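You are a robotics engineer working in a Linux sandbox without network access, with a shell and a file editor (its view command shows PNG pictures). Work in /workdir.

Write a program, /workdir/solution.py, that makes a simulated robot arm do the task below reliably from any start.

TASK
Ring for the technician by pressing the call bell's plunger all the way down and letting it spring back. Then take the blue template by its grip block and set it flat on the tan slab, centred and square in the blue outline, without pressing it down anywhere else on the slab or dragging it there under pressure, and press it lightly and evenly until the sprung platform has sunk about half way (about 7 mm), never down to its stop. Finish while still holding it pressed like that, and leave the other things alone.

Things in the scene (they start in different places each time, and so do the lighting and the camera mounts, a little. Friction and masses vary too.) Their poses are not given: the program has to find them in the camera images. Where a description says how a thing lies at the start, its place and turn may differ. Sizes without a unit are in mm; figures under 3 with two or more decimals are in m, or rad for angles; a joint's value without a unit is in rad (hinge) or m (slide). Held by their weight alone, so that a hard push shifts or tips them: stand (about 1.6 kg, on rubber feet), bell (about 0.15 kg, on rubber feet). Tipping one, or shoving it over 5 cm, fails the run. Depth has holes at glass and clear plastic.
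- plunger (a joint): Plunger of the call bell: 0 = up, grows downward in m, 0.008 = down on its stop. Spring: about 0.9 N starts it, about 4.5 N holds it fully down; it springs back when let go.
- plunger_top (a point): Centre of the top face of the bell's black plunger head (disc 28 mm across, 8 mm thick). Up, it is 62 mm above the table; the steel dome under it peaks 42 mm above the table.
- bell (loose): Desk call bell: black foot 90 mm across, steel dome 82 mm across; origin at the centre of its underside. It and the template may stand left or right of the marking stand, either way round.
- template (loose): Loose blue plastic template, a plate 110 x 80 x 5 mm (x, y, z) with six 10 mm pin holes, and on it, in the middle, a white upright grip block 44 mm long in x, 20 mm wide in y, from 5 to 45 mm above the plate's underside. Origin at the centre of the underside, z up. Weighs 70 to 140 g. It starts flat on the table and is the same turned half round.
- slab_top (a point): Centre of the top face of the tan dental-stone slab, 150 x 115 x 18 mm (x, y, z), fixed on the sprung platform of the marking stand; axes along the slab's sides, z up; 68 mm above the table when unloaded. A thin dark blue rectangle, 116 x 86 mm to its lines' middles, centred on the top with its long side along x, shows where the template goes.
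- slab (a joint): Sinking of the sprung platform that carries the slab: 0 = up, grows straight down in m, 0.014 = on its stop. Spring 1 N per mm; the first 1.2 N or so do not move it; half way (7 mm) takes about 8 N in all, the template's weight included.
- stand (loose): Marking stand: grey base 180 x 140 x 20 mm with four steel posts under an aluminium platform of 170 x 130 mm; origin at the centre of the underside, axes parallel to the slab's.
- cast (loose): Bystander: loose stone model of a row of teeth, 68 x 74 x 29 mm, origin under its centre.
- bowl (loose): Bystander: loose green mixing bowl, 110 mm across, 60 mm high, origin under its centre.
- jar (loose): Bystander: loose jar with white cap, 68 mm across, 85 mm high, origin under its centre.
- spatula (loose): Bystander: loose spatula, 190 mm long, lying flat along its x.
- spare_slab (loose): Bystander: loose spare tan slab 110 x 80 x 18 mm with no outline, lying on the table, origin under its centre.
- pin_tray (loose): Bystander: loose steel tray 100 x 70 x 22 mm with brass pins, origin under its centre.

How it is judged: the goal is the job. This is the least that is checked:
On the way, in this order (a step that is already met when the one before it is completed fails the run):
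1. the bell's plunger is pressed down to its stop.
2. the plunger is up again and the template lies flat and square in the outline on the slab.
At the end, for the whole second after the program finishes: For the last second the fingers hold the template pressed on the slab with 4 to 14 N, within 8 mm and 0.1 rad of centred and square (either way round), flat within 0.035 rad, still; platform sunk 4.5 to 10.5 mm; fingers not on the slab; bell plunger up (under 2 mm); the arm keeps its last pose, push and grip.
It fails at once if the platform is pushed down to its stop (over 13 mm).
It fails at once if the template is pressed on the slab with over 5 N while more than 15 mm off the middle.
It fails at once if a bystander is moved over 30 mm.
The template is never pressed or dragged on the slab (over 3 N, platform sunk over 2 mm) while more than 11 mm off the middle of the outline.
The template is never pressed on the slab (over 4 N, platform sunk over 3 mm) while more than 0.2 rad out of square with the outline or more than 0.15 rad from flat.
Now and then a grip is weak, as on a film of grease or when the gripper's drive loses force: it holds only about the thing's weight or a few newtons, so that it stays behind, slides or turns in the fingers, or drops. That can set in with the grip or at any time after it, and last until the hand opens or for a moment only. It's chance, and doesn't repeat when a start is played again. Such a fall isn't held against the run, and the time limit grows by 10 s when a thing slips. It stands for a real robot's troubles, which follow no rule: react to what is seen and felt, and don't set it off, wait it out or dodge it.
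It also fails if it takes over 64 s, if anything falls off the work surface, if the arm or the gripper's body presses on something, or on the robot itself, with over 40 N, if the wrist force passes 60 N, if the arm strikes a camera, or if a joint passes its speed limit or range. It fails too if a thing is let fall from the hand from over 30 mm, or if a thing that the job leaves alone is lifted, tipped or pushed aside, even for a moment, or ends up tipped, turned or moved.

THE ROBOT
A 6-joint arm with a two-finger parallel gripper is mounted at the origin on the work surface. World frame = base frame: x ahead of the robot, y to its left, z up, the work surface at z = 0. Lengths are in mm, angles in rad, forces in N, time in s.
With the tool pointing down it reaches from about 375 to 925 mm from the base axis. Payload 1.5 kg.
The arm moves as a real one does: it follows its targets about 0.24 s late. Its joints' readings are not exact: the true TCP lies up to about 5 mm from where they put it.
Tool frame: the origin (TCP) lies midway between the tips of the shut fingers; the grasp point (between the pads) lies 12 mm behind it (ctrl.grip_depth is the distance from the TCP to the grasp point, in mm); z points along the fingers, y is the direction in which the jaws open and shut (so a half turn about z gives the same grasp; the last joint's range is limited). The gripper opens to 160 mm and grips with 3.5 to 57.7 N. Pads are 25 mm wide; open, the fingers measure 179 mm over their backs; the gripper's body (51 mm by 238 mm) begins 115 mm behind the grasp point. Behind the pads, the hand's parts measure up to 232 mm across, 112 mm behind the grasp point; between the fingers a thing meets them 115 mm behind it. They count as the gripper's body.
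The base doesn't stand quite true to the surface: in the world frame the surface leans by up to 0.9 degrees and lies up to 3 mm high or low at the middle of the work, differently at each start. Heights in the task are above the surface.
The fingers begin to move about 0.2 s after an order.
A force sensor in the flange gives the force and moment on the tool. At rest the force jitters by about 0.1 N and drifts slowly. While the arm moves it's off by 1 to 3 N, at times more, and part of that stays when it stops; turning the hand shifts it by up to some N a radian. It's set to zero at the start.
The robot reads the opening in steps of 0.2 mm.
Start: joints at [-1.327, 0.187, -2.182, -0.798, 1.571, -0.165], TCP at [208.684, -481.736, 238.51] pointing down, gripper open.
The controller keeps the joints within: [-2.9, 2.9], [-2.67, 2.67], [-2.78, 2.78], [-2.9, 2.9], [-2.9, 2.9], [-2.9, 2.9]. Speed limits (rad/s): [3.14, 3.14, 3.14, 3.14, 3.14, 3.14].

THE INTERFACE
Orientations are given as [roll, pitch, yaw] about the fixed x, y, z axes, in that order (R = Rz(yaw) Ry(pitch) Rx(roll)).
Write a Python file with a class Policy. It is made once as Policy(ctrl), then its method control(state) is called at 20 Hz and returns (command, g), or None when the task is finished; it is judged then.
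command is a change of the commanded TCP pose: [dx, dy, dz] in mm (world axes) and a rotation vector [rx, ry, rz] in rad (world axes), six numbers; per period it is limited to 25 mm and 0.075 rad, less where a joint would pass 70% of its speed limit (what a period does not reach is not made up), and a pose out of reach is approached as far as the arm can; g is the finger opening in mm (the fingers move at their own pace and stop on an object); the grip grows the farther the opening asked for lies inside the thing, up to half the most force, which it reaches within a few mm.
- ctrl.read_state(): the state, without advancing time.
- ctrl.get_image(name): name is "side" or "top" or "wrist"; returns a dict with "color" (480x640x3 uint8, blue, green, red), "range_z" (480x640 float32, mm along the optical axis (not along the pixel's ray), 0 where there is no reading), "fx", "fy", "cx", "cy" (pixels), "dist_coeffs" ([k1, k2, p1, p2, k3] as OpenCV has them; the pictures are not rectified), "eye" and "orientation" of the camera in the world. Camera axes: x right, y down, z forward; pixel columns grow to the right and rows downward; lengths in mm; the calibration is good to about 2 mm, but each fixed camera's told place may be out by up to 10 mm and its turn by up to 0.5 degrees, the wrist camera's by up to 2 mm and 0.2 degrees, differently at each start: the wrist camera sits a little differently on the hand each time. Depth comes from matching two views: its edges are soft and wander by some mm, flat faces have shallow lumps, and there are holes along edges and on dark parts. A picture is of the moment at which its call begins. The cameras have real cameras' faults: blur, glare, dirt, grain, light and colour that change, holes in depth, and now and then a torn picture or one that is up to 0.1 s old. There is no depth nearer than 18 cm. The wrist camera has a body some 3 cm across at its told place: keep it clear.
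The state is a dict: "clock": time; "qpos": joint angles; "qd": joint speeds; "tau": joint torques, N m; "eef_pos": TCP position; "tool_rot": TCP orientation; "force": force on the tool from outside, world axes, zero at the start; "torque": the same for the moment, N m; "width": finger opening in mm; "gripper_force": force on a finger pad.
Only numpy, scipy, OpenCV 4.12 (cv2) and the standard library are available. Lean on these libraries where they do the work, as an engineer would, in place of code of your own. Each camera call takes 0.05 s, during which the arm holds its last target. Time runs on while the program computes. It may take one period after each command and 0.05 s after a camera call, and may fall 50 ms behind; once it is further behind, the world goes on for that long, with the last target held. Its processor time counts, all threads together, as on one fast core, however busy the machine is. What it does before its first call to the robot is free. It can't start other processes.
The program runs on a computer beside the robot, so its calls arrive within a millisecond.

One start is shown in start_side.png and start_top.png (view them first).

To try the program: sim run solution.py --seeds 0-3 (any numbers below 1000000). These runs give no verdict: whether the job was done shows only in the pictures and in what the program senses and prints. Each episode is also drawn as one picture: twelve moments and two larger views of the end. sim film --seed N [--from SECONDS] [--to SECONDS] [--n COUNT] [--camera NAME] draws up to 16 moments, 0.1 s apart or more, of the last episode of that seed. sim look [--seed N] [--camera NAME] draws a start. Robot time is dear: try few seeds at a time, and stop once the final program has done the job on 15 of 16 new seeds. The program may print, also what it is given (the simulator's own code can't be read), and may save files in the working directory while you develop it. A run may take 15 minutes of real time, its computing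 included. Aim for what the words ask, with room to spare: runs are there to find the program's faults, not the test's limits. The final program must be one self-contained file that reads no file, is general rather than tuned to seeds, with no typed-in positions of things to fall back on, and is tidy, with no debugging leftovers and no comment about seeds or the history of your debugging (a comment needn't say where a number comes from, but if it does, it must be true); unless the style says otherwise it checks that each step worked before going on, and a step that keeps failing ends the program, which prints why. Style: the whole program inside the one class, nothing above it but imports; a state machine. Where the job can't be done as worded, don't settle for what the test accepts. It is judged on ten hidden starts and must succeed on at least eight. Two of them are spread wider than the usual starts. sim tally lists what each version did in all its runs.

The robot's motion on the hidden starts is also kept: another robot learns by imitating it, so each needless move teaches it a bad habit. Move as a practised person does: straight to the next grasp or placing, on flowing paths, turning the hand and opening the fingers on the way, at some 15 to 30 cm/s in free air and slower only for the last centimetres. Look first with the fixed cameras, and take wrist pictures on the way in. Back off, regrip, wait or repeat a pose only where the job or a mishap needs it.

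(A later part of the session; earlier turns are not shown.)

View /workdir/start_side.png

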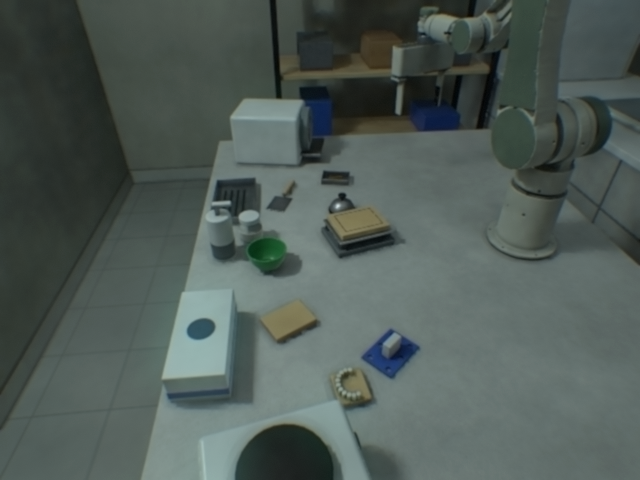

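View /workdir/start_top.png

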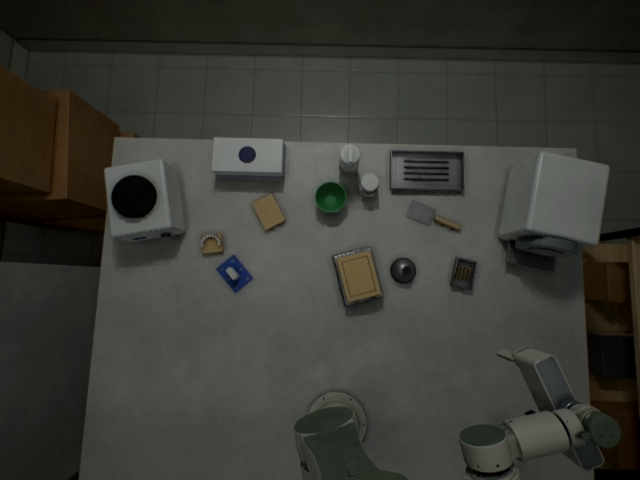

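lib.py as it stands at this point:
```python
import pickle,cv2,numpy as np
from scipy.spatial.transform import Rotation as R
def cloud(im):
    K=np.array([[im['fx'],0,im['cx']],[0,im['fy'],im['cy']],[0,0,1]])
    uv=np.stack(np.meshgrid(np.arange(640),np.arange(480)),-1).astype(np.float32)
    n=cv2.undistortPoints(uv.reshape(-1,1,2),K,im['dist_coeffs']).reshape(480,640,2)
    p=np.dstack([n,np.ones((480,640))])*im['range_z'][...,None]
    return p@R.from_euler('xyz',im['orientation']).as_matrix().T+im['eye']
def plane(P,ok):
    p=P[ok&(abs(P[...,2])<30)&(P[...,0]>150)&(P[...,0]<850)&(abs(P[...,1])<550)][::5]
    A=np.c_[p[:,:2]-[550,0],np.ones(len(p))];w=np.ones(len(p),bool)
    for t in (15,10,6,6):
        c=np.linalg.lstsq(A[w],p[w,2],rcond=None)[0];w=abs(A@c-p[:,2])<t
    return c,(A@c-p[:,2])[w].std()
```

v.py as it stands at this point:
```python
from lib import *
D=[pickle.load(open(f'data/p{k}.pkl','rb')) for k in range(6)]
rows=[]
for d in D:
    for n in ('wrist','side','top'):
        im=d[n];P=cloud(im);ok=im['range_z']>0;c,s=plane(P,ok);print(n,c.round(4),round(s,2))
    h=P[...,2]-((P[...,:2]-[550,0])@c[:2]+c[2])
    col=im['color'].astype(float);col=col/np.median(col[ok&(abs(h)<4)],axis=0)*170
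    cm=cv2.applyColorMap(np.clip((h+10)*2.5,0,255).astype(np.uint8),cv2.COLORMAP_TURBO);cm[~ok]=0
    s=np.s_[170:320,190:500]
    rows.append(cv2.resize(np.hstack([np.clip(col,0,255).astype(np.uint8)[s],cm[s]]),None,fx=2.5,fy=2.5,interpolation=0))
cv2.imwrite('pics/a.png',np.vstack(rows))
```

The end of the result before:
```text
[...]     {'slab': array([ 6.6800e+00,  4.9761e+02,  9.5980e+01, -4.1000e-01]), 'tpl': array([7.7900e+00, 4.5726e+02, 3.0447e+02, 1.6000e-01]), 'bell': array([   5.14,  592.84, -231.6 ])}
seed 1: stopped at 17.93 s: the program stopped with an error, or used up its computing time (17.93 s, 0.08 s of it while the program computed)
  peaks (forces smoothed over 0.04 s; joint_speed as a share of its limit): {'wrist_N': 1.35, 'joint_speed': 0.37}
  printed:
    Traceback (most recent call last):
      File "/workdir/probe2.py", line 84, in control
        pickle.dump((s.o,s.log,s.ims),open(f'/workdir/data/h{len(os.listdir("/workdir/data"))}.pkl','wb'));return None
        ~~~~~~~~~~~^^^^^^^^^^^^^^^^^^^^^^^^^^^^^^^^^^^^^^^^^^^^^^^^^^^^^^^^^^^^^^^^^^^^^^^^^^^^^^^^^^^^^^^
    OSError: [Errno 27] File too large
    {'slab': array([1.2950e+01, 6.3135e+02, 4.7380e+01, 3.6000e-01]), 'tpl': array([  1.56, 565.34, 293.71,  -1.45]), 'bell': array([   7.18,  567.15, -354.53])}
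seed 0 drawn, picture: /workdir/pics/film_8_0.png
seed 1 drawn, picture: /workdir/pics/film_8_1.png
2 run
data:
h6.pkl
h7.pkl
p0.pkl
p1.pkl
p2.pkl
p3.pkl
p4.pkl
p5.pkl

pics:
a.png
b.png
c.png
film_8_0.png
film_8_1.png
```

```bash
cd /workdir; ls -la data; cat > salv.py <<'E'
import pickle,numpy as np
for k in (6,7):
    u=pickle._Unpickler(open(f'data/h{k}.pkl','rb'))
    try:u.load()
    except Exception as e:print(repr(e))
    m=list(u.memo.values())
    log=[x for x in m if isinstance(x,tuple) and len(x)==4 and isinstance(x[0],dict)]
    ims=[x for x in m if isinstance(x,tuple) and len(x)==2 and isinstance(x[0],dict) and isinstance(x[1],dict)]
    print(len(log),len(ims),ims[-1][0]['clock']);pickle.dump((m[0],log,ims),open(f'data/s{k}.pkl','wb'))
E
python3 salv.py; python3 -c "import matplotlib;print(matplotlib.__version__)"
```

View /workdir/pics/film_8_0.png

```text
total 168904
drwxr-xr-x 2 agent agent     4096 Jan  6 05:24 .
drwxr-xr-x 4 agent agent     4096 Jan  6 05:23 ..
-rw-r--r-- 1 agent agent 67108864 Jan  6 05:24 h6.pkl
-rw-r--r-- 1 agent agent 67108864 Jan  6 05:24 h7.pkl
-rw-r--r-- 1 agent agent  6453034 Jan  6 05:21 p0.pkl
-rw-r--r-- 1 agent agent  6453034 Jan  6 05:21 p1.pkl
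-rw-r--r-- 1 agent agent  6453034 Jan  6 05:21 p2.pkl
-rw-r--r-- 1 agent agent  6453034 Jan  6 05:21 p3.pkl
-rw-r--r-- 1 agent agent  6453034 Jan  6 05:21 p4.pkl
-rw-r--r-- 1 agent agent  6453034 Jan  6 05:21 p5.pkl
EOFError()
231 31 3.125
EOFError()
240 31 3.1333
Traceback (most recent call last):
  File "<string>", line 1, in <module>
    import matplotlib;print(matplotlib.__version__)
    ^^^^^^^^^^^^^^^^^
ModuleNotFoundError: No module named 'matplotlib'
```

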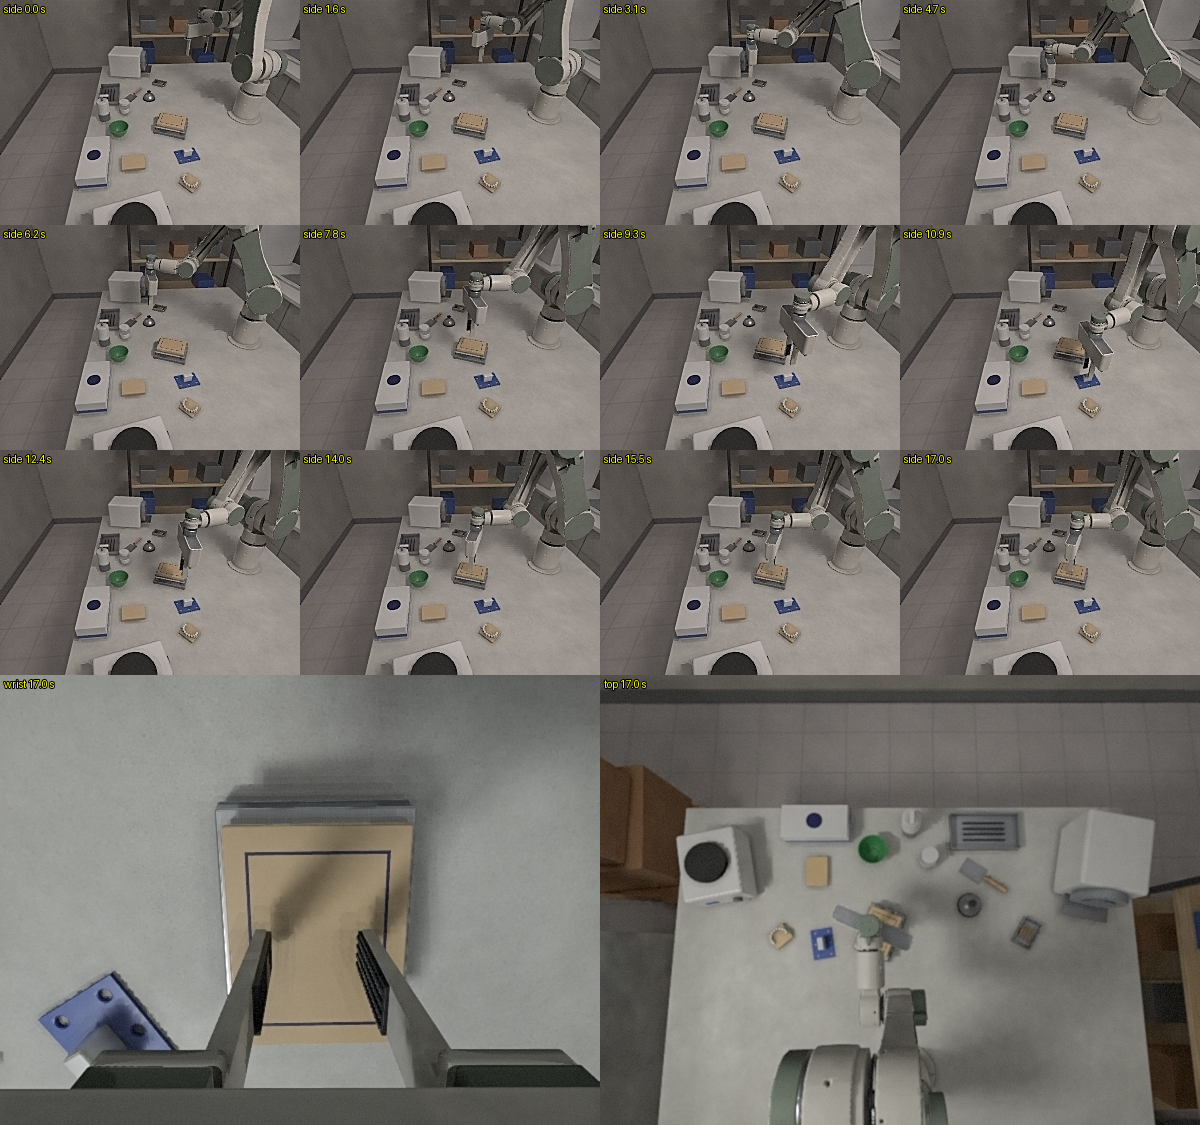

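```bash
cd /workdir; rm data/h?.pkl; cat > v.py <<'E'
from lib import *
np.set_printoptions(precision=2,suppress=True,linewidth=200)
o,log,ims=pickle.load(open('data/s6.pkl','rb'))
for i,(st,p,rv,t) in enumerate(log):
    if i%2==0 or i>185:print(f"{st['clock']:.2f} {t:.2f}",p,st['eef_pos']-p,(R.from_euler('xyz',st['tool_rot'])*R.from_rotvec(rv).inv()).as_rotvec()*1000,st['force'],st['torque'],round(st['width'],1))
for a,im in ims:
    print(a['clock'],R.from_euler('xyz',a['tool_rot']).inv().apply(im['eye']-a['eef_pos']))
rows=[]
for k in (6,7):
    o,log,ims=pickle.load(open(f'data/s{k}.pkl','rb'))
    sel=[ims[i][1] for i in (18,23,30)]
    rows.append(np.hstack([i['color'] for i in sel]))
    r=[]
    for im in sel:
        c=cv2.applyColorMap(np.clip((cloud(im)[...,2]+20)*2.5,0,255).astype(np.uint8),cv2.COLORMAP_TURBO);c[im['range_z']==0]=0;r.append(c)
    rows.append(np.hstack(r))
cv2.imwrite('pics/a.png',np.vstack(rows))
E
python3 v.py
```

View /workdir/pics/a.png

```text
0.12 0.17 [ 209.44 -478.79  234.28] [-1.25 -0.81  0.21] [ 0.03  0.03 -3.79] [ 0.12 -0.15  0.14] [-0.  0.  0.] 160.0
0.33 0.38 [ 218.96 -472.66  232.69] [-10.77  -6.95   1.81] [  0.21   0.25 -32.54] [-0.09  0.16  0.1 ] [-0.01  0.    0.  ] 160.0
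0.53 0.57 [ 236.68 -461.23  229.72] [-24.6  -18.25   7.05] [ -7.37  -1.39 -75.09] [-1.06 -0.6  -0.47] [-0.06  0.07  0.  ] 137.9
0.72 0.78 [ 261.24 -445.4   225.6 ] [-37.5  -26.48   9.94] [  -8.79   -1.94 -114.09] [-1.59 -0.85 -0.28] [-0.02  0.1  -0.01] 97.8
0.93 0.97 [ 291.27 -426.03  220.56] [-48.11 -33.87  12.8 ] [ -10.49   -3.45 -146.94] [-1.76 -0.65 -0.57] [-0.03  0.13 -0.  ] 57.1
1.12 1.18 [ 325.41 -404.03  214.84] [-56.63 -39.47  13.97] [  -9.4    -4.03 -172.95] [-2.47 -0.21 -0.05] [-0.04  0.15  0.01] 16.6
1.32 1.38 [ 362.28 -380.25  208.66] [-62.77 -43.62  14.97] [  -8.58   -4.87 -191.75] [-3.51 -0.65 -0.18] [-0.05  0.18 -0.01] 0.5
1.52 1.57 [ 400.52 -355.6   202.25] [-66.78 -45.63  15.16] [  -6.86   -5.2  -203.06] [-4.15 -0.44  0.46] [-0.05  0.2   0.01] 0.5
1.73 1.77 [ 438.75 -330.95  195.84] [-68.29 -46.25  15.03] [  -5.23   -5.47 -206.86] [-3.9  -0.12 -0.52] [-0.06  0.22  0.01] 0.5
1.93 1.98 [ 475.62 -307.18  189.65] [-67.2  -45.48  14.7 ] [  -4.05   -5.99 -203.15] [-3.42 -0.67 -0.34] [-0.06  0.24  0.02] 0.5
2.12 2.17 [ 509.76 -285.17  183.93] [-63.63 -43.03  13.91] [  -2.89   -6.39 -191.97] [-5.75 -1.1  -0.35] [-0.07  0.25  0.03] 0.5
2.33 2.38 [ 539.79 -265.81  178.9 ] [-57.57 -38.94  12.66] [  -1.92   -6.79 -173.31] [-5.3  -1.15 -0.14] [-0.07  0.24  0.03] 0.5
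2.52 2.58 [ 564.35 -249.97  174.78] [-48.62 -33.48  11.36] [  -2.05   -8.6  -147.21] [-6.34 -1.91  0.03] [-0.07  0.24  0.04] 0.5
2.73 2.77 [ 582.07 -238.54  171.81] [-37.58 -26.52   9.67] [  -1.52   -9.   -114.18] [-5.54 -1.52 -1.31] [-0.07  0.24  0.05] 0.5
2.92 2.98 [ 591.59 -232.41  170.21] [-24.07 -18.07   7.75] [ -1.57  -9.85 -73.97] [-4.86 -2.1  -0.62] [-0.05  0.22  0.05] 0.5
3.12 3.17 [ 592.84 -231.6   166.56] [-9.45 -8.61  8.85] [ -1.7  -10.43 -29.99] [-5.51 -2.06 -0.77] [-0.07  0.21  0.05] 0.5
3.33 3.38 [ 592.84 -231.6   144.69] [-1.74 -3.74 29.39] [ -2.06 -11.18  -7.11] [-5.38 -2.44  0.26] [-0.06  0.19  0.05] 0.5
3.52 3.58 [ 592.84 -231.6   115.31] [ 1.39 -3.51 50.71] [ -4.11 -14.75  -1.75] [-5.21 -2.14  0.75] [-0.06  0.2   0.05] 0.5
3.73 3.77 [ 592.84 -231.6    93.44] [ 0.49 -2.63 47.6 ] [ -1.75 -10.51  -0.73] [-6.72 -2.4   0.14] [-0.07  0.24  0.05] 0.5
3.92 3.98 [ 592.84 -231.6    90.  ] [ 0.06 -2.41 23.73] [-0.56 -8.39 -0.67] [-6.49 -1.92 -0.62] [-0.06  0.25  0.05] 0.5
4.08 4.08 [ 592.84 -231.6    90.  ] [-0.32 -2.17  9.69] [-0.06 -7.57 -0.65] [-5.6  -2.31 -0.5 ] [-0.06  0.21  0.05] 0.5
4.17 4.17 [ 592.84 -231.6    90.  ] [ 0.21 -2.17  6.41] [-0.95 -9.46 -0.3 ] [-5.75 -2.06 -0.37] [-0.05  0.2   0.04] 0.5
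4.28 4.28 [ 592.84 -231.6    90.  ] [ 0.88 -2.4   5.79] [ -2.28 -11.78  -0.08] [-5.28 -2.24  0.09] [-0.07  0.2   0.05] 0.5
4.38 4.38 [ 592.84 -231.6    90.  ] [ 1.02 -2.4   5.42] [ -2.65 -12.45   0.02] [-5.56 -2.21 -0.24] [-0.06  0.21  0.05] 0.5
4.47 4.47 [ 592.84 -231.6    90.  ] [ 0.88 -2.32  4.98] [ -2.52 -12.21   0.04] [-5.53 -1.8  -0.48] [-0.07  0.2   0.05] 0.5
4.58 4.58 [ 592.84 -231.6    90.  ] [ 0.75 -2.25  4.63] [ -2.34 -11.88   0.04] [-5.68 -2.24 -0.3 ] [-0.06  0.2   0.04] 0.5
4.67 4.67 [ 592.84 -231.6    90.  ] [ 0.67 -2.2   4.39] [ -2.19 -11.62   0.04] [-5.84 -2.11 -0.46] [-0.08  0.21  0.04] 0.5
4.78 4.78 [ 592.84 -231.6    90.  ] [ 0.6  -2.16  4.23] [ -2.08 -11.42   0.04] [-5.93 -2.54 -0.06] [-0.07  0.21  0.04] 0.5
4.88 4.88 [ 592.84 -231.6    91.18] [ 0.57 -2.14  2.96] [ -2.01 -11.3    0.04] [-5.78 -2.43 -0.21] [-0.07  0.22  0.05] 0.5
4.97 4.97 [ 592.84 -231.6    99.37] [ 0.54 -2.13 -5.29] [ -1.96 -11.21   0.04] [-5.77 -2.42 -0.55] [-0.08  0.21  0.06] 0.5
5.08 5.08 [ 592.84 -231.6   112.57] [  0.33  -2.03 -18.4 ] [ -1.59 -10.6   -0.  ] [-5.39 -2.76 -0.68] [-0.08  0.18  0.04] 0.5
5.17 5.17 [ 592.84 -231.6   127.43] [ -1.05  -1.27 -30.29] [ 0.55 -6.78 -0.04] [-6.29 -2.96 -1.33] [-0.07  0.22  0.05] 13.0
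5.28 5.28 [ 592.84 -231.6   140.63] [ -0.87  -1.37 -33.88] [ 0.16 -7.44 -0.02] [-5.9  -2.64 -1.45] [-0.07  0.23  0.04] 32.3
5.38 5.38 [ 592.84 -231.6   148.82] [  0.53  -2.11 -28.02] [ -1.98 -11.29   0.05] [-5.62 -1.82 -0.26] [-0.07  0.21  0.04] 47.2
5.47 5.47 [ 592.84 -231.6   150.  ] [  1.11  -2.45 -15.46] [ -3.21 -13.4    0.05] [-5.9  -2.23 -0.09] [-0.07  0.21  0.04] 49.6
5.62 5.67 [ 591.56 -226.55  150.  ] [ 2.93 -7.75 -0.73] [ -4.36 -15.52  -1.4 ] [-5.86 -1.9   0.45] [-0.08  0.21  0.05] 49.9
5.83 5.88 [ 587.93 -212.2   150.  ] [  5.08 -20.55   2.53] [ -1.92 -10.97  -5.65] [-5.59 -2.67 -0.81] [-0.1   0.21  0.04] 49.9
6.03 6.08 [ 582.25 -189.74  150.  ] [  8.41 -35.02   2.99] [ -0.91  -9.24 -10.31] [-5.62 -2.44 -0.13] [-0.11  0.21  0.05] 49.9
6.22 6.28 [ 574.83 -160.38  150.  ] [ 12.25 -48.29   3.84] [ -1.55 -10.85 -14.11] [-5.97 -3.91 -0.42] [-0.14  0.19  0.04] 49.9
6.42 6.47 [ 565.96 -125.32  150.  ] [ 15.37 -59.46   4.15] [ -1.51 -11.48 -17.4 ] [-6.2  -3.19 -0.73] [-0.13  0.2   0.05] 49.9
6.62 6.67 [555.96 -85.76 150.  ] [ 17.9  -68.64   4.29] [ -1.62 -11.73 -20.19] [-6.04 -3.23  0.06] [-0.14  0.19  0.04] 49.9
6.83 6.88 [545.12 -42.9  150.  ] [ 19.85 -75.69   4.33] [ -1.7  -11.79 -22.35] [-4.64 -3.43 -0.04] [-0.14  0.18  0.04] 49.9
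7.03 7.08 [533.74   2.06 150.  ] [ 21.25 -80.56   4.41] [ -1.64 -11.94 -23.82] [-5.35 -4.   -0.44] [-0.17  0.19  0.04] 49.9
7.22 7.28 [522.15  47.92 150.  ] [ 22.13 -83.31   4.62] [ -1.58 -12.38 -24.64] [-5.55 -3.59 -0.23] [-0.18  0.2   0.04] 49.9
7.42 7.47 [510.62  93.48 150.  ] [ 22.4  -83.9    4.78] [ -1.43 -12.74 -24.78] [-6.26 -3.13 -0.51] [-0.17  0.2   0.05] 49.9
7.62 7.67 [499.48 137.54 150.  ] [ 22.06 -82.32   4.9 ] [ -1.18 -13.01 -24.2 ] [-6.15 -3.49 -1.29] [-0.17  0.21  0.04] 49.9
7.83 7.88 [489.02 178.9  150.  ] [ 21.09 -78.57   4.95] [ -0.86 -13.16 -22.91] [-5.76 -3.28 -0.6 ] [-0.17  0.22  0.04] 49.9
8.03 8.07 [479.54 216.36 150.  ] [ 19.31 -72.69   4.99] [ -0.5  -13.37 -20.97] [-5.69 -3.74 -0.83] [-0.16  0.19  0.04] 49.9
8.22 8.28 [471.36 248.72 150.  ] [ 17.12 -64.55   5.6 ] [  0.26 -15.04 -18.25] [-6.23 -3.51  0.44] [-0.15  0.22  0.05] 49.9
8.43 8.47 [464.77 274.78 150.  ] [ 14.26 -54.28   5.52] [  0.69 -14.74 -14.95] [-5.79 -3.93 -0.01] [-0.15  0.21  0.06] 49.9
8.62 8.68 [460.08 293.33 150.  ] [ 10.88 -41.86   5.28] [  0.81 -14.03 -11.1 ] [-6.11 -4.34 -0.71] [-0.13  0.23  0.05] 49.9
8.82 8.88 [457.59 303.18 150.  ] [  7.15 -27.63   4.35] [  0.13 -12.06  -7.3 ] [-6.19 -3.01 -1.02] [-0.1   0.23  0.05] 49.9
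9.03 9.07 [457.26 304.47 146.13] [  3.17 -12.38   7.88] [ -0.02 -11.36  -2.92] [-6.42 -3.41 -0.04] [-0.09  0.25  0.05] 49.9
9.22 9.28 [457.26 304.47 121.52] [ 1.24 -4.46 32.18] [  0.05 -11.58  -0.64] [-6.37 -3.27  0.28] [-0.08  0.22  0.06] 49.9
9.43 9.47 [457.26 304.47  88.48] [ 2.54 -1.98 56.09] [  1.71 -15.72  -0.59] [-6.34 -3.    1.91] [-0.1   0.24  0.06] 49.9
9.62 9.68 [457.26 304.47  63.87] [ 1.89 -2.06 53.76] [  0.14 -12.55  -0.81] [-5.33 -3.01  1.2 ] [-0.11  0.24  0.05] 49.9
9.82 9.82 [457.26 304.47  60.  ] [ 1.33 -2.41 26.77] [-1.31 -9.48 -1.06] [-5.83 -3.4  -0.39] [-0.12  0.23  0.05] 49.9
9.93 9.93 [457.26 304.47  60.  ] [ 0.78 -2.65 14.67] [-2.05 -7.74 -1.07] [-5.95 -3.16 -0.9 ] [-0.12  0.23  0.06] 49.9
10.03 10.03 [457.26 304.47  60.  ] [ 0.51 -2.75  7.76] [-2.06 -7.71 -1.03] [-6.59 -2.63 -1.94] [-0.11  0.24  0.06] 49.9
10.12 10.12 [457.26 304.47  60.  ] [ 0.9  -2.27  5.87] [ -0.71 -10.46  -0.57] [-5.89 -2.24 -0.38] [-0.07  0.22  0.05] 49.9
10.22 10.22 [457.26 304.47  60.  ] [ 1.25 -1.94  5.55] [  0.24 -12.55  -0.3 ] [-6.13 -2.66  0.19] [-0.09  0.22  0.06] 49.9
10.32 10.32 [457.26 304.47  60.  ] [ 1.17 -1.9   5.24] [  0.4  -12.93  -0.16] [-6.08 -2.8   0.33] [-0.09  0.21  0.05] 49.9
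10.43 10.43 [457.26 304.47  60.  ] [ 0.98 -1.96  4.87] [  0.26 -12.62  -0.11] [-5.63 -3.04  0.13] [-0.1   0.22  0.05] 49.9
10.53 10.53 [457.26 304.47  60.  ] [ 0.82 -2.04  4.55] [  0.08 -12.22  -0.11] [-6.08 -2.89 -0.11] [-0.08  0.23  0.05] 49.9
10.62 10.62 [457.26 304.47  61.01] [ 0.7  -2.09  3.32] [ -0.07 -11.91  -0.11] [-6.12 -2.84  0.22] [-0.08  0.21  0.06] 49.9
10.72 10.72 [457.26 304.47  68.31] [ 0.62 -2.12 -4.11] [ -0.17 -11.67  -0.11] [-6.24 -3.21 -0.1 ] [-0.09  0.22  0.05] 49.9
10.82 10.82 [457.26 304.47  80.87] [  0.44  -2.2  -16.55] [ -0.31 -11.04  -0.17] [-5.94 -3.13 -0.25] [-0.07  0.2   0.06] 49.9
10.93 10.93 [457.26 304.47  96.61] [ -0.51  -2.63 -29.27] [-1.69 -8.01 -0.16] [-6.27 -3.2  -1.89] [-0.09  0.24  0.06] 49.9
11.03 11.03 [457.26 304.47 113.39] [ -0.62  -2.73 -37.25] [-1.7  -8.12 -0.21] [-6.02 -3.33 -0.65] [-0.11  0.22  0.05] 49.9
11.12 11.12 [457.26 304.47 129.13] [ -0.64  -2.65 -40.24] [-1.3  -8.67 -0.13] [-6.46 -3.31 -0.8 ] [-0.09  0.23  0.05] 49.9
11.22 11.22 [457.26 304.47 141.69] [ -0.23  -2.44 -37.59] [-0.68 -9.99 -0.1 ] [-5.96 -2.8  -0.4 ] [-0.1   0.22  0.05] 49.9
11.32 11.32 [457.26 304.47 148.99] [  0.12  -2.3  -29.07] [ -0.07 -11.44  -0.12] [-7.08 -3.38 -0.61] [-0.11  0.24  0.06] 49.9
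11.43 11.47 [457.62 302.61 150.  ] [  0.02  -0.28 -15.62] [  0.63 -13.02   5.01] [-5.79 -3.79 -0.98] [-0.11  0.21  0.06] 49.9
11.62 11.68 [460.25 289.03 150.  ] [-2.47 13.37  0.97] [  0.98 -14.4   42.15] [-6.37 -2.97  0.8 ] [-0.08  0.22  0.05] 49.9
11.82 11.88 [464.87 265.15 150.  ] [-6.27 32.51  3.16] [ -0.1  -11.45  93.32] [-6.22 -1.98  0.47] [-0.01  0.21  0.05] 49.9
12.03 12.07 [470.82 234.4  150.  ] [-9.49 46.58  3.16] [ -1.41  -9.01 132.81] [-6.41 -2.2  -0.71] [0.   0.25 0.05] 49.9
12.22 12.28 [477.44 200.22 150.  ] [-10.54  55.53   3.84] [ -2.02 -10.39 157.33] [-6.28 -0.76  0.24] [0.06 0.24 0.04] 49.9
12.43 12.47 [484.05 166.05 150.  ] [-10.86  58.62   4.05] [ -2.95 -10.61 165.87] [-5.76 -0.03 -0.63] [0.05 0.21 0.05] 49.9
12.62 12.68 [490.  135.3 150. ] [-10.17  55.56   4.14] [ -3.96 -10.46 157.62] [-5.71 -0.29 -0.35] [0.06 0.22 0.04] 49.9
12.82 12.88 [494.62 111.42 150.  ] [-8.39 46.25  4.21] [ -4.89 -10.24 132.35] [-4.97 -0.5  -0.27] [0.04 0.19 0.03] 49.9
13.03 13.07 [497.25  97.84 150.  ] [-5.47 30.79  4.23] [ -5.62 -10.05  90.24] [-4.6  -1.31 -0.28] [0.02 0.18 0.04] 49.9
13.22 13.28 [497.61  95.98 147.21] [-1.89 11.5   6.88] [-6.01 -9.68 37.47] [-4.55 -1.21 -0.23] [-0.02  0.16  0.03] 49.9
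13.43 13.47 [497.61  95.98 129.43] [ 0.27  1.02 24.74] [ -6.2  -10.84   8.75] [-4.41 -0.37  0.13] [-0.02  0.17  0.03] 49.9
13.62 13.68 [497.61  95.98 105.57] [ 1.36 -1.11 41.73] [ -5.97 -13.13   2.32] [-4.41 -1.11  0.35] [-0.01  0.16  0.03] 49.9
13.82 13.88 [497.61  95.98  87.79] [ 0.89 -1.67 39.67] [-6.08 -9.92  0.86] [-4.89 -0.83  0.41] [-0.01  0.17  0.02] 49.9
14.03 14.03 [497.61  95.98  85.  ] [ 0.46 -1.84 20.21] [-6.17 -7.4   0.5 ] [-4.69 -1.01 -0.28] [-0.02  0.17  0.03] 49.9
14.12 14.12 [497.61  95.98  85.  ] [ 0.04 -1.9  11.49] [-6.2  -5.91  0.39] [-4.29 -0.54 -0.65] [-0.02  0.16  0.03] 49.9
14.22 14.22 [497.61  95.98  85.  ] [ 0.02 -1.95  6.74] [-6.16 -6.31  0.27] [-4.3  -0.28 -0.51] [0.   0.17 0.03] 49.9
14.32 14.32 [497.61  95.98  85.  ] [ 0.59 -1.96  5.42] [-6.07 -8.77  0.21] [-4.04 -0.55 -0.31] [0.   0.16 0.03] 49.9
14.43 14.43 [497.61  95.98  85.  ] [ 0.97 -1.99  5.16] [ -6.03 -10.47   0.14] [-4.12 -0.84 -0.22] [-0.01  0.15  0.03] 49.9
14.53 14.53 [497.61  95.98  85.  ] [ 0.97 -2.02  4.92] [ -6.03 -10.8    0.06] [-4.4  -0.84  0.32] [-0.01  0.16  0.02] 49.9
14.62 14.62 [497.61  95.98  85.  ] [ 0.85 -2.06  4.65] [ -6.03 -10.54   0.  ] [-4.19 -1.16 -0.36] [-0.01  0.16  0.02] 49.9
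14.72 14.72 [497.61  95.98  85.  ] [ 0.73 -2.08  4.42] [ -6.04 -10.2   -0.04] [-4.31 -0.87 -0.2 ] [-0.02  0.16  0.03] 49.9
14.82 14.82 [497.61  95.98  85.  ] [ 0.64 -2.12  4.25] [-6.13 -9.91 -0.06] [-4.1  -0.66 -0.07] [-0.01  0.15  0.03] 49.9
14.88 14.88 [497.61  95.98  85.25] [ 0.61 -2.12  3.95] [-6.13 -9.82 -0.07] [-4.08 -0.8  -0.18] [-0.01  0.16  0.03] 49.9
14.93 14.93 [497.61  95.98  85.5 ] [ 0.58 -2.12  3.65] [-6.14 -9.72 -0.07] [-3.83 -0.9  -0.35] [-0.01  0.16  0.04] 49.9
14.97 14.97 [497.61  95.98  85.75] [ 0.57 -2.13  3.39] [-6.14 -9.68 -0.08] [-4.06 -0.74 -0.24] [-0.01  0.16  0.03] 49.9
15.03 15.03 [497.61  95.98  86.  ] [ 0.59 -2.12  3.16] [-6.13 -9.76 -0.07] [-4.18 -0.9  -0.03] [-0.    0.15  0.02] 49.9
15.07 15.07 [497.61  95.98  86.25] [ 0.58 -2.13  2.9 ] [-6.14 -9.72 -0.08] [-4.1  -0.85 -0.04] [-0.01  0.16  0.02] 49.9
15.12 15.12 [497.61  95.98  86.5 ] [ 0.55 -2.13  2.67] [-6.13 -9.65 -0.09] [-4.31 -0.68 -0.08] [-0.01  0.15  0.03] 49.9
15.18 15.18 [497.61  95.98  86.75] [ 0.48 -2.14  2.54] [-6.15 -9.42 -0.1 ] [-4.13 -0.77  0.09] [-0.    0.16  0.03] 49.9
15.22 15.22 [497.61  95.98  87.  ] [ 0.39 -2.12  2.5 ] [-6.13 -9.18 -0.07] [-4.24 -0.69  0.3 ] [-0.01  0.15  0.02] 49.9
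15.28 15.28 [497.61  95.98  87.25] [ 0.35 -2.13  2.53] [-6.16 -9.13 -0.08] [-3.92 -1.01 -0.2 ] [-0.02  0.16  0.03] 49.9
15.32 15.32 [497.61  95.98  87.5 ] [ 0.35 -2.13  2.6 ] [-6.14 -9.2  -0.07] [-4.07 -0.8  -0.27] [-0.02  0.15  0.03] 49.9
15.38 15.38 [497.61  95.98  87.75] [ 0.32 -2.13  2.65] [-6.14 -9.21 -0.07] [-4.01 -0.94 -0.36] [-0.02  0.16  0.03] 49.9
15.43 15.43 [497.61  95.98  88.  ] [ 0.28 -2.15  2.68] [-6.21 -9.16 -0.08] [-3.85 -0.98 -0.1 ] [-0.01  0.14  0.03] 49.9
15.47 15.47 [497.61  95.98  88.  ] [ 0.24 -2.15  2.94] [-6.22 -9.11 -0.08] [-4.21 -0.97 -0.61] [-0.01  0.16  0.01] 49.9
15.53 15.53 [497.61  95.98  88.  ] [ 0.2  -2.15  3.19] [-6.22 -9.05 -0.07] [-4.45 -0.98 -0.61] [-0.02  0.16  0.02] 49.9
15.57 15.57 [497.61  95.98  88.  ] [ 0.18 -2.15  3.43] [-6.22 -9.06 -0.07] [-4.24 -1.17  0.09] [-0.02  0.16  0.03] 49.9
15.62 15.62 [497.61  95.98  88.  ] [ 0.17 -2.15  3.6 ] [-6.22 -9.08 -0.07] [-3.66 -0.56 -0.49] [-0.01  0.15  0.02] 49.9
15.68 15.68 [497.61  95.98  88.  ] [ 0.14 -2.15  3.69] [-6.23 -9.01 -0.07] [-3.58 -0.97 -0.19] [-0.01  0.16  0.03] 49.9
15.72 15.72 [497.61  95.98  88.  ] [ 0.1  -2.15  3.73] [-6.22 -8.9  -0.07] [-3.89 -0.91 -0.4 ] [-0.02  0.14  0.02] 49.9
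15.78 15.78 [497.61  95.98  88.  ] [ 0.08 -2.16  3.75] [-6.23 -8.81 -0.08] [-3.97 -0.71 -0.8 ] [-0.    0.14  0.02] 49.9
15.82 15.82 [497.61  95.98  88.  ] [ 0.08 -2.15  3.76] [-6.23 -8.76 -0.07] [-4.02 -0.77 -0.76] [-0.01  0.16  0.03] 49.9
15.88 15.88 [497.61  95.98  88.  ] [ 0.19 -2.15  3.82] [-6.23 -8.92 -0.07] [-3.98 -0.78 -0.1 ] [-0.    0.16  0.02] 49.9
15.93 15.93 [497.61  95.98  88.  ] [ 0.29 -2.16  3.88] [-6.23 -9.1  -0.08] [-3.96 -0.48 -0.78] [-0.    0.14  0.02] 49.9
15.97 15.97 [497.61  95.98  87.75] [ 0.35 -2.15  4.16] [-6.21 -9.19 -0.07] [-4.24 -0.14 -0.38] [-0.    0.15  0.03] 49.9
16.02 16.02 [497.61  95.98  87.5 ] [ 0.38 -2.15  4.43] [-6.22 -9.25 -0.07] [-3.77 -0.83 -0.3 ] [0.   0.15 0.02] 49.9
16.07 16.07 [497.61  95.98  87.25] [ 0.4  -2.15  4.69] [-6.22 -9.26 -0.08] [-4.17 -0.5  -0.23] [-0.    0.15  0.04] 49.9
16.12 16.12 [497.61  95.98  87.  ] [ 0.39 -2.15  4.94] [-6.22 -9.26 -0.08] [-3.69 -0.49 -0.76] [0.   0.16 0.03] 49.9
16.18 16.18 [497.61  95.98  86.75] [ 0.4  -2.15  5.19] [-6.22 -9.27 -0.07] [-4.1  -0.5  -0.26] [0.   0.15 0.03] 49.9
16.23 16.23 [497.61  95.98  86.5 ] [ 0.4  -2.14  5.39] [-6.22 -9.25 -0.06] [-3.86 -0.47 -0.5 ] [-0.    0.16  0.03] 49.9
16.27 16.27 [497.61  95.98  86.25] [ 0.45 -2.14  5.47] [-6.2  -9.37 -0.06] [-4.05 -0.51 -0.14] [0.01 0.15 0.04] 49.9
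16.32 16.32 [497.61  95.98  86.  ] [ 0.52 -2.15  5.49] [-6.23 -9.54 -0.08] [-4.42 -0.64 -0.08] [0.   0.16 0.04] 49.9
16.38 16.38 [497.61  95.98  85.75] [ 0.58 -2.14  5.47] [-6.2  -9.64 -0.07] [-4.54 -0.86 -0.45] [0.01 0.15 0.03] 49.9
16.43 16.43 [497.61  95.98  85.5 ] [ 0.58 -2.14  5.39] [-6.22 -9.57 -0.07] [-4.36 -0.46 -0.23] [-0.    0.16  0.03] 49.9
16.48 16.48 [497.61  95.98  85.25] [ 0.61 -2.15  5.34] [-6.21 -9.57 -0.08] [-4.06 -0.17 -0.4 ] [0.01 0.15 0.03] 49.9
16.52 16.52 [497.61  95.98  85.  ] [ 0.66 -2.14  5.32] [-6.21 -9.63 -0.08] [-4.08 -0.29 -0.08] [-0.02  0.15  0.02] 49.9
16.57 16.57 [497.61  95.98  85.  ] [ 0.69 -2.14  5.06] [-6.21 -9.68 -0.08] [-4.05 -0.46 -0.41] [0.   0.14 0.02] 49.9
16.62 16.62 [497.61  95.98  85.  ] [ 0.74 -2.14  4.81] [-6.21 -9.74 -0.08] [-4.06 -0.43 -0.32] [-0.01  0.15  0.02] 49.9
16.68 16.68 [497.61  95.98  85.  ] [ 0.75 -2.14  4.58] [-6.21 -9.73 -0.08] [-4.06 -0.4  -0.18] [0.01 0.15 0.02] 49.9
16.73 16.73 [497.61  95.98  85.  ] [ 0.76 -2.15  4.4 ] [-6.21 -9.71 -0.09] [-4.06 -0.22 -0.65] [0.01 0.15 0.03] 49.9
16.77 16.77 [497.61  95.98  85.  ] [ 0.79 -2.14  4.31] [-6.2  -9.78 -0.08] [-4.13 -0.4  -0.31] [-0.    0.16  0.03] 49.9
16.82 16.82 [497.61  95.98  85.  ] [ 0.83 -2.14  4.27] [-6.21 -9.89 -0.08] [-4.03 -0.55 -0.33] [0.   0.16 0.03] 49.9
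16.88 16.88 [497.61  95.98  85.  ] [ 0.86 -2.14  4.25] [-6.2  -9.98 -0.07] [-4.02 -0.2  -0.45] [0.   0.15 0.03] 49.9
16.93 16.93 [497.61  95.98  85.  ] [ 0.87 -2.14  4.25] [ -6.2  -10.05  -0.08] [-3.93 -0.49 -0.38] [-0.    0.16  0.03] 49.9
16.98 16.98 [497.61  95.98  85.  ] [ 0.89 -2.14  4.24] [ -6.2  -10.1   -0.08] [-4.17 -0.57 -0.36] [-0.    0.16  0.03] 49.9
17.02 17.02 [497.61  95.98  85.  ] [ 0.89 -2.14  4.24] [ -6.19 -10.13  -0.08] [-4.18 -0.63 -0.35] [0.   0.16 0.02] 49.9
0.125 [  79.78   -7.66 -199.64]
0.225 [  79.77   -7.66 -199.64]
0.325 [  79.77   -7.66 -199.64]
0.425 [  79.77   -7.66 -199.64]
0.525 [  80.04   -4.59 -198.2 ]
0.625 [  79.77   -7.66 -199.64]
0.725 [  79.77   -7.66 -199.64]
0.825 [  79.77   -7.66 -199.64]
0.925 [  79.77   -7.66 -199.64]
1.025 [  80.01   -0.39 -200.59]
1.125 [  79.75    0.42 -200.71]
1.225 [  79.77   -7.66 -199.64]
1.325 [  79.77   -7.66 -199.65]
1.425 [  79.77   -7.66 -199.64]
1.525 [  79.77   -7.66 -199.64]
1.625 [  79.77   -7.66 -199.64]
1.725 [  76.99    2.79 -200.92]
1.825 [  73.96   11.2  -202.14]
1.925 [  79.77   -7.66 -199.64]
2.025 [  72.24   10.42 -202.17]
2.125 [  79.77   -7.66 -199.64]
2.225 [  79.77   -7.66 -199.64]
2.325 [  79.77   -7.66 -199.64]
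2.425 [  79.77   -7.66 -199.64]
2.525 [  79.77   -7.66 -199.64]
2.625 [  74.79   -1.31 -200.77]
2.725 [  79.77   -7.66 -199.64]
2.825 [  79.77   -7.65 -199.64]
2.925 [  79.77   -7.66 -199.64]
3.025 [  79.77   -7.66 -199.64]
3.125 [  79.77   -7.66 -199.64]
```

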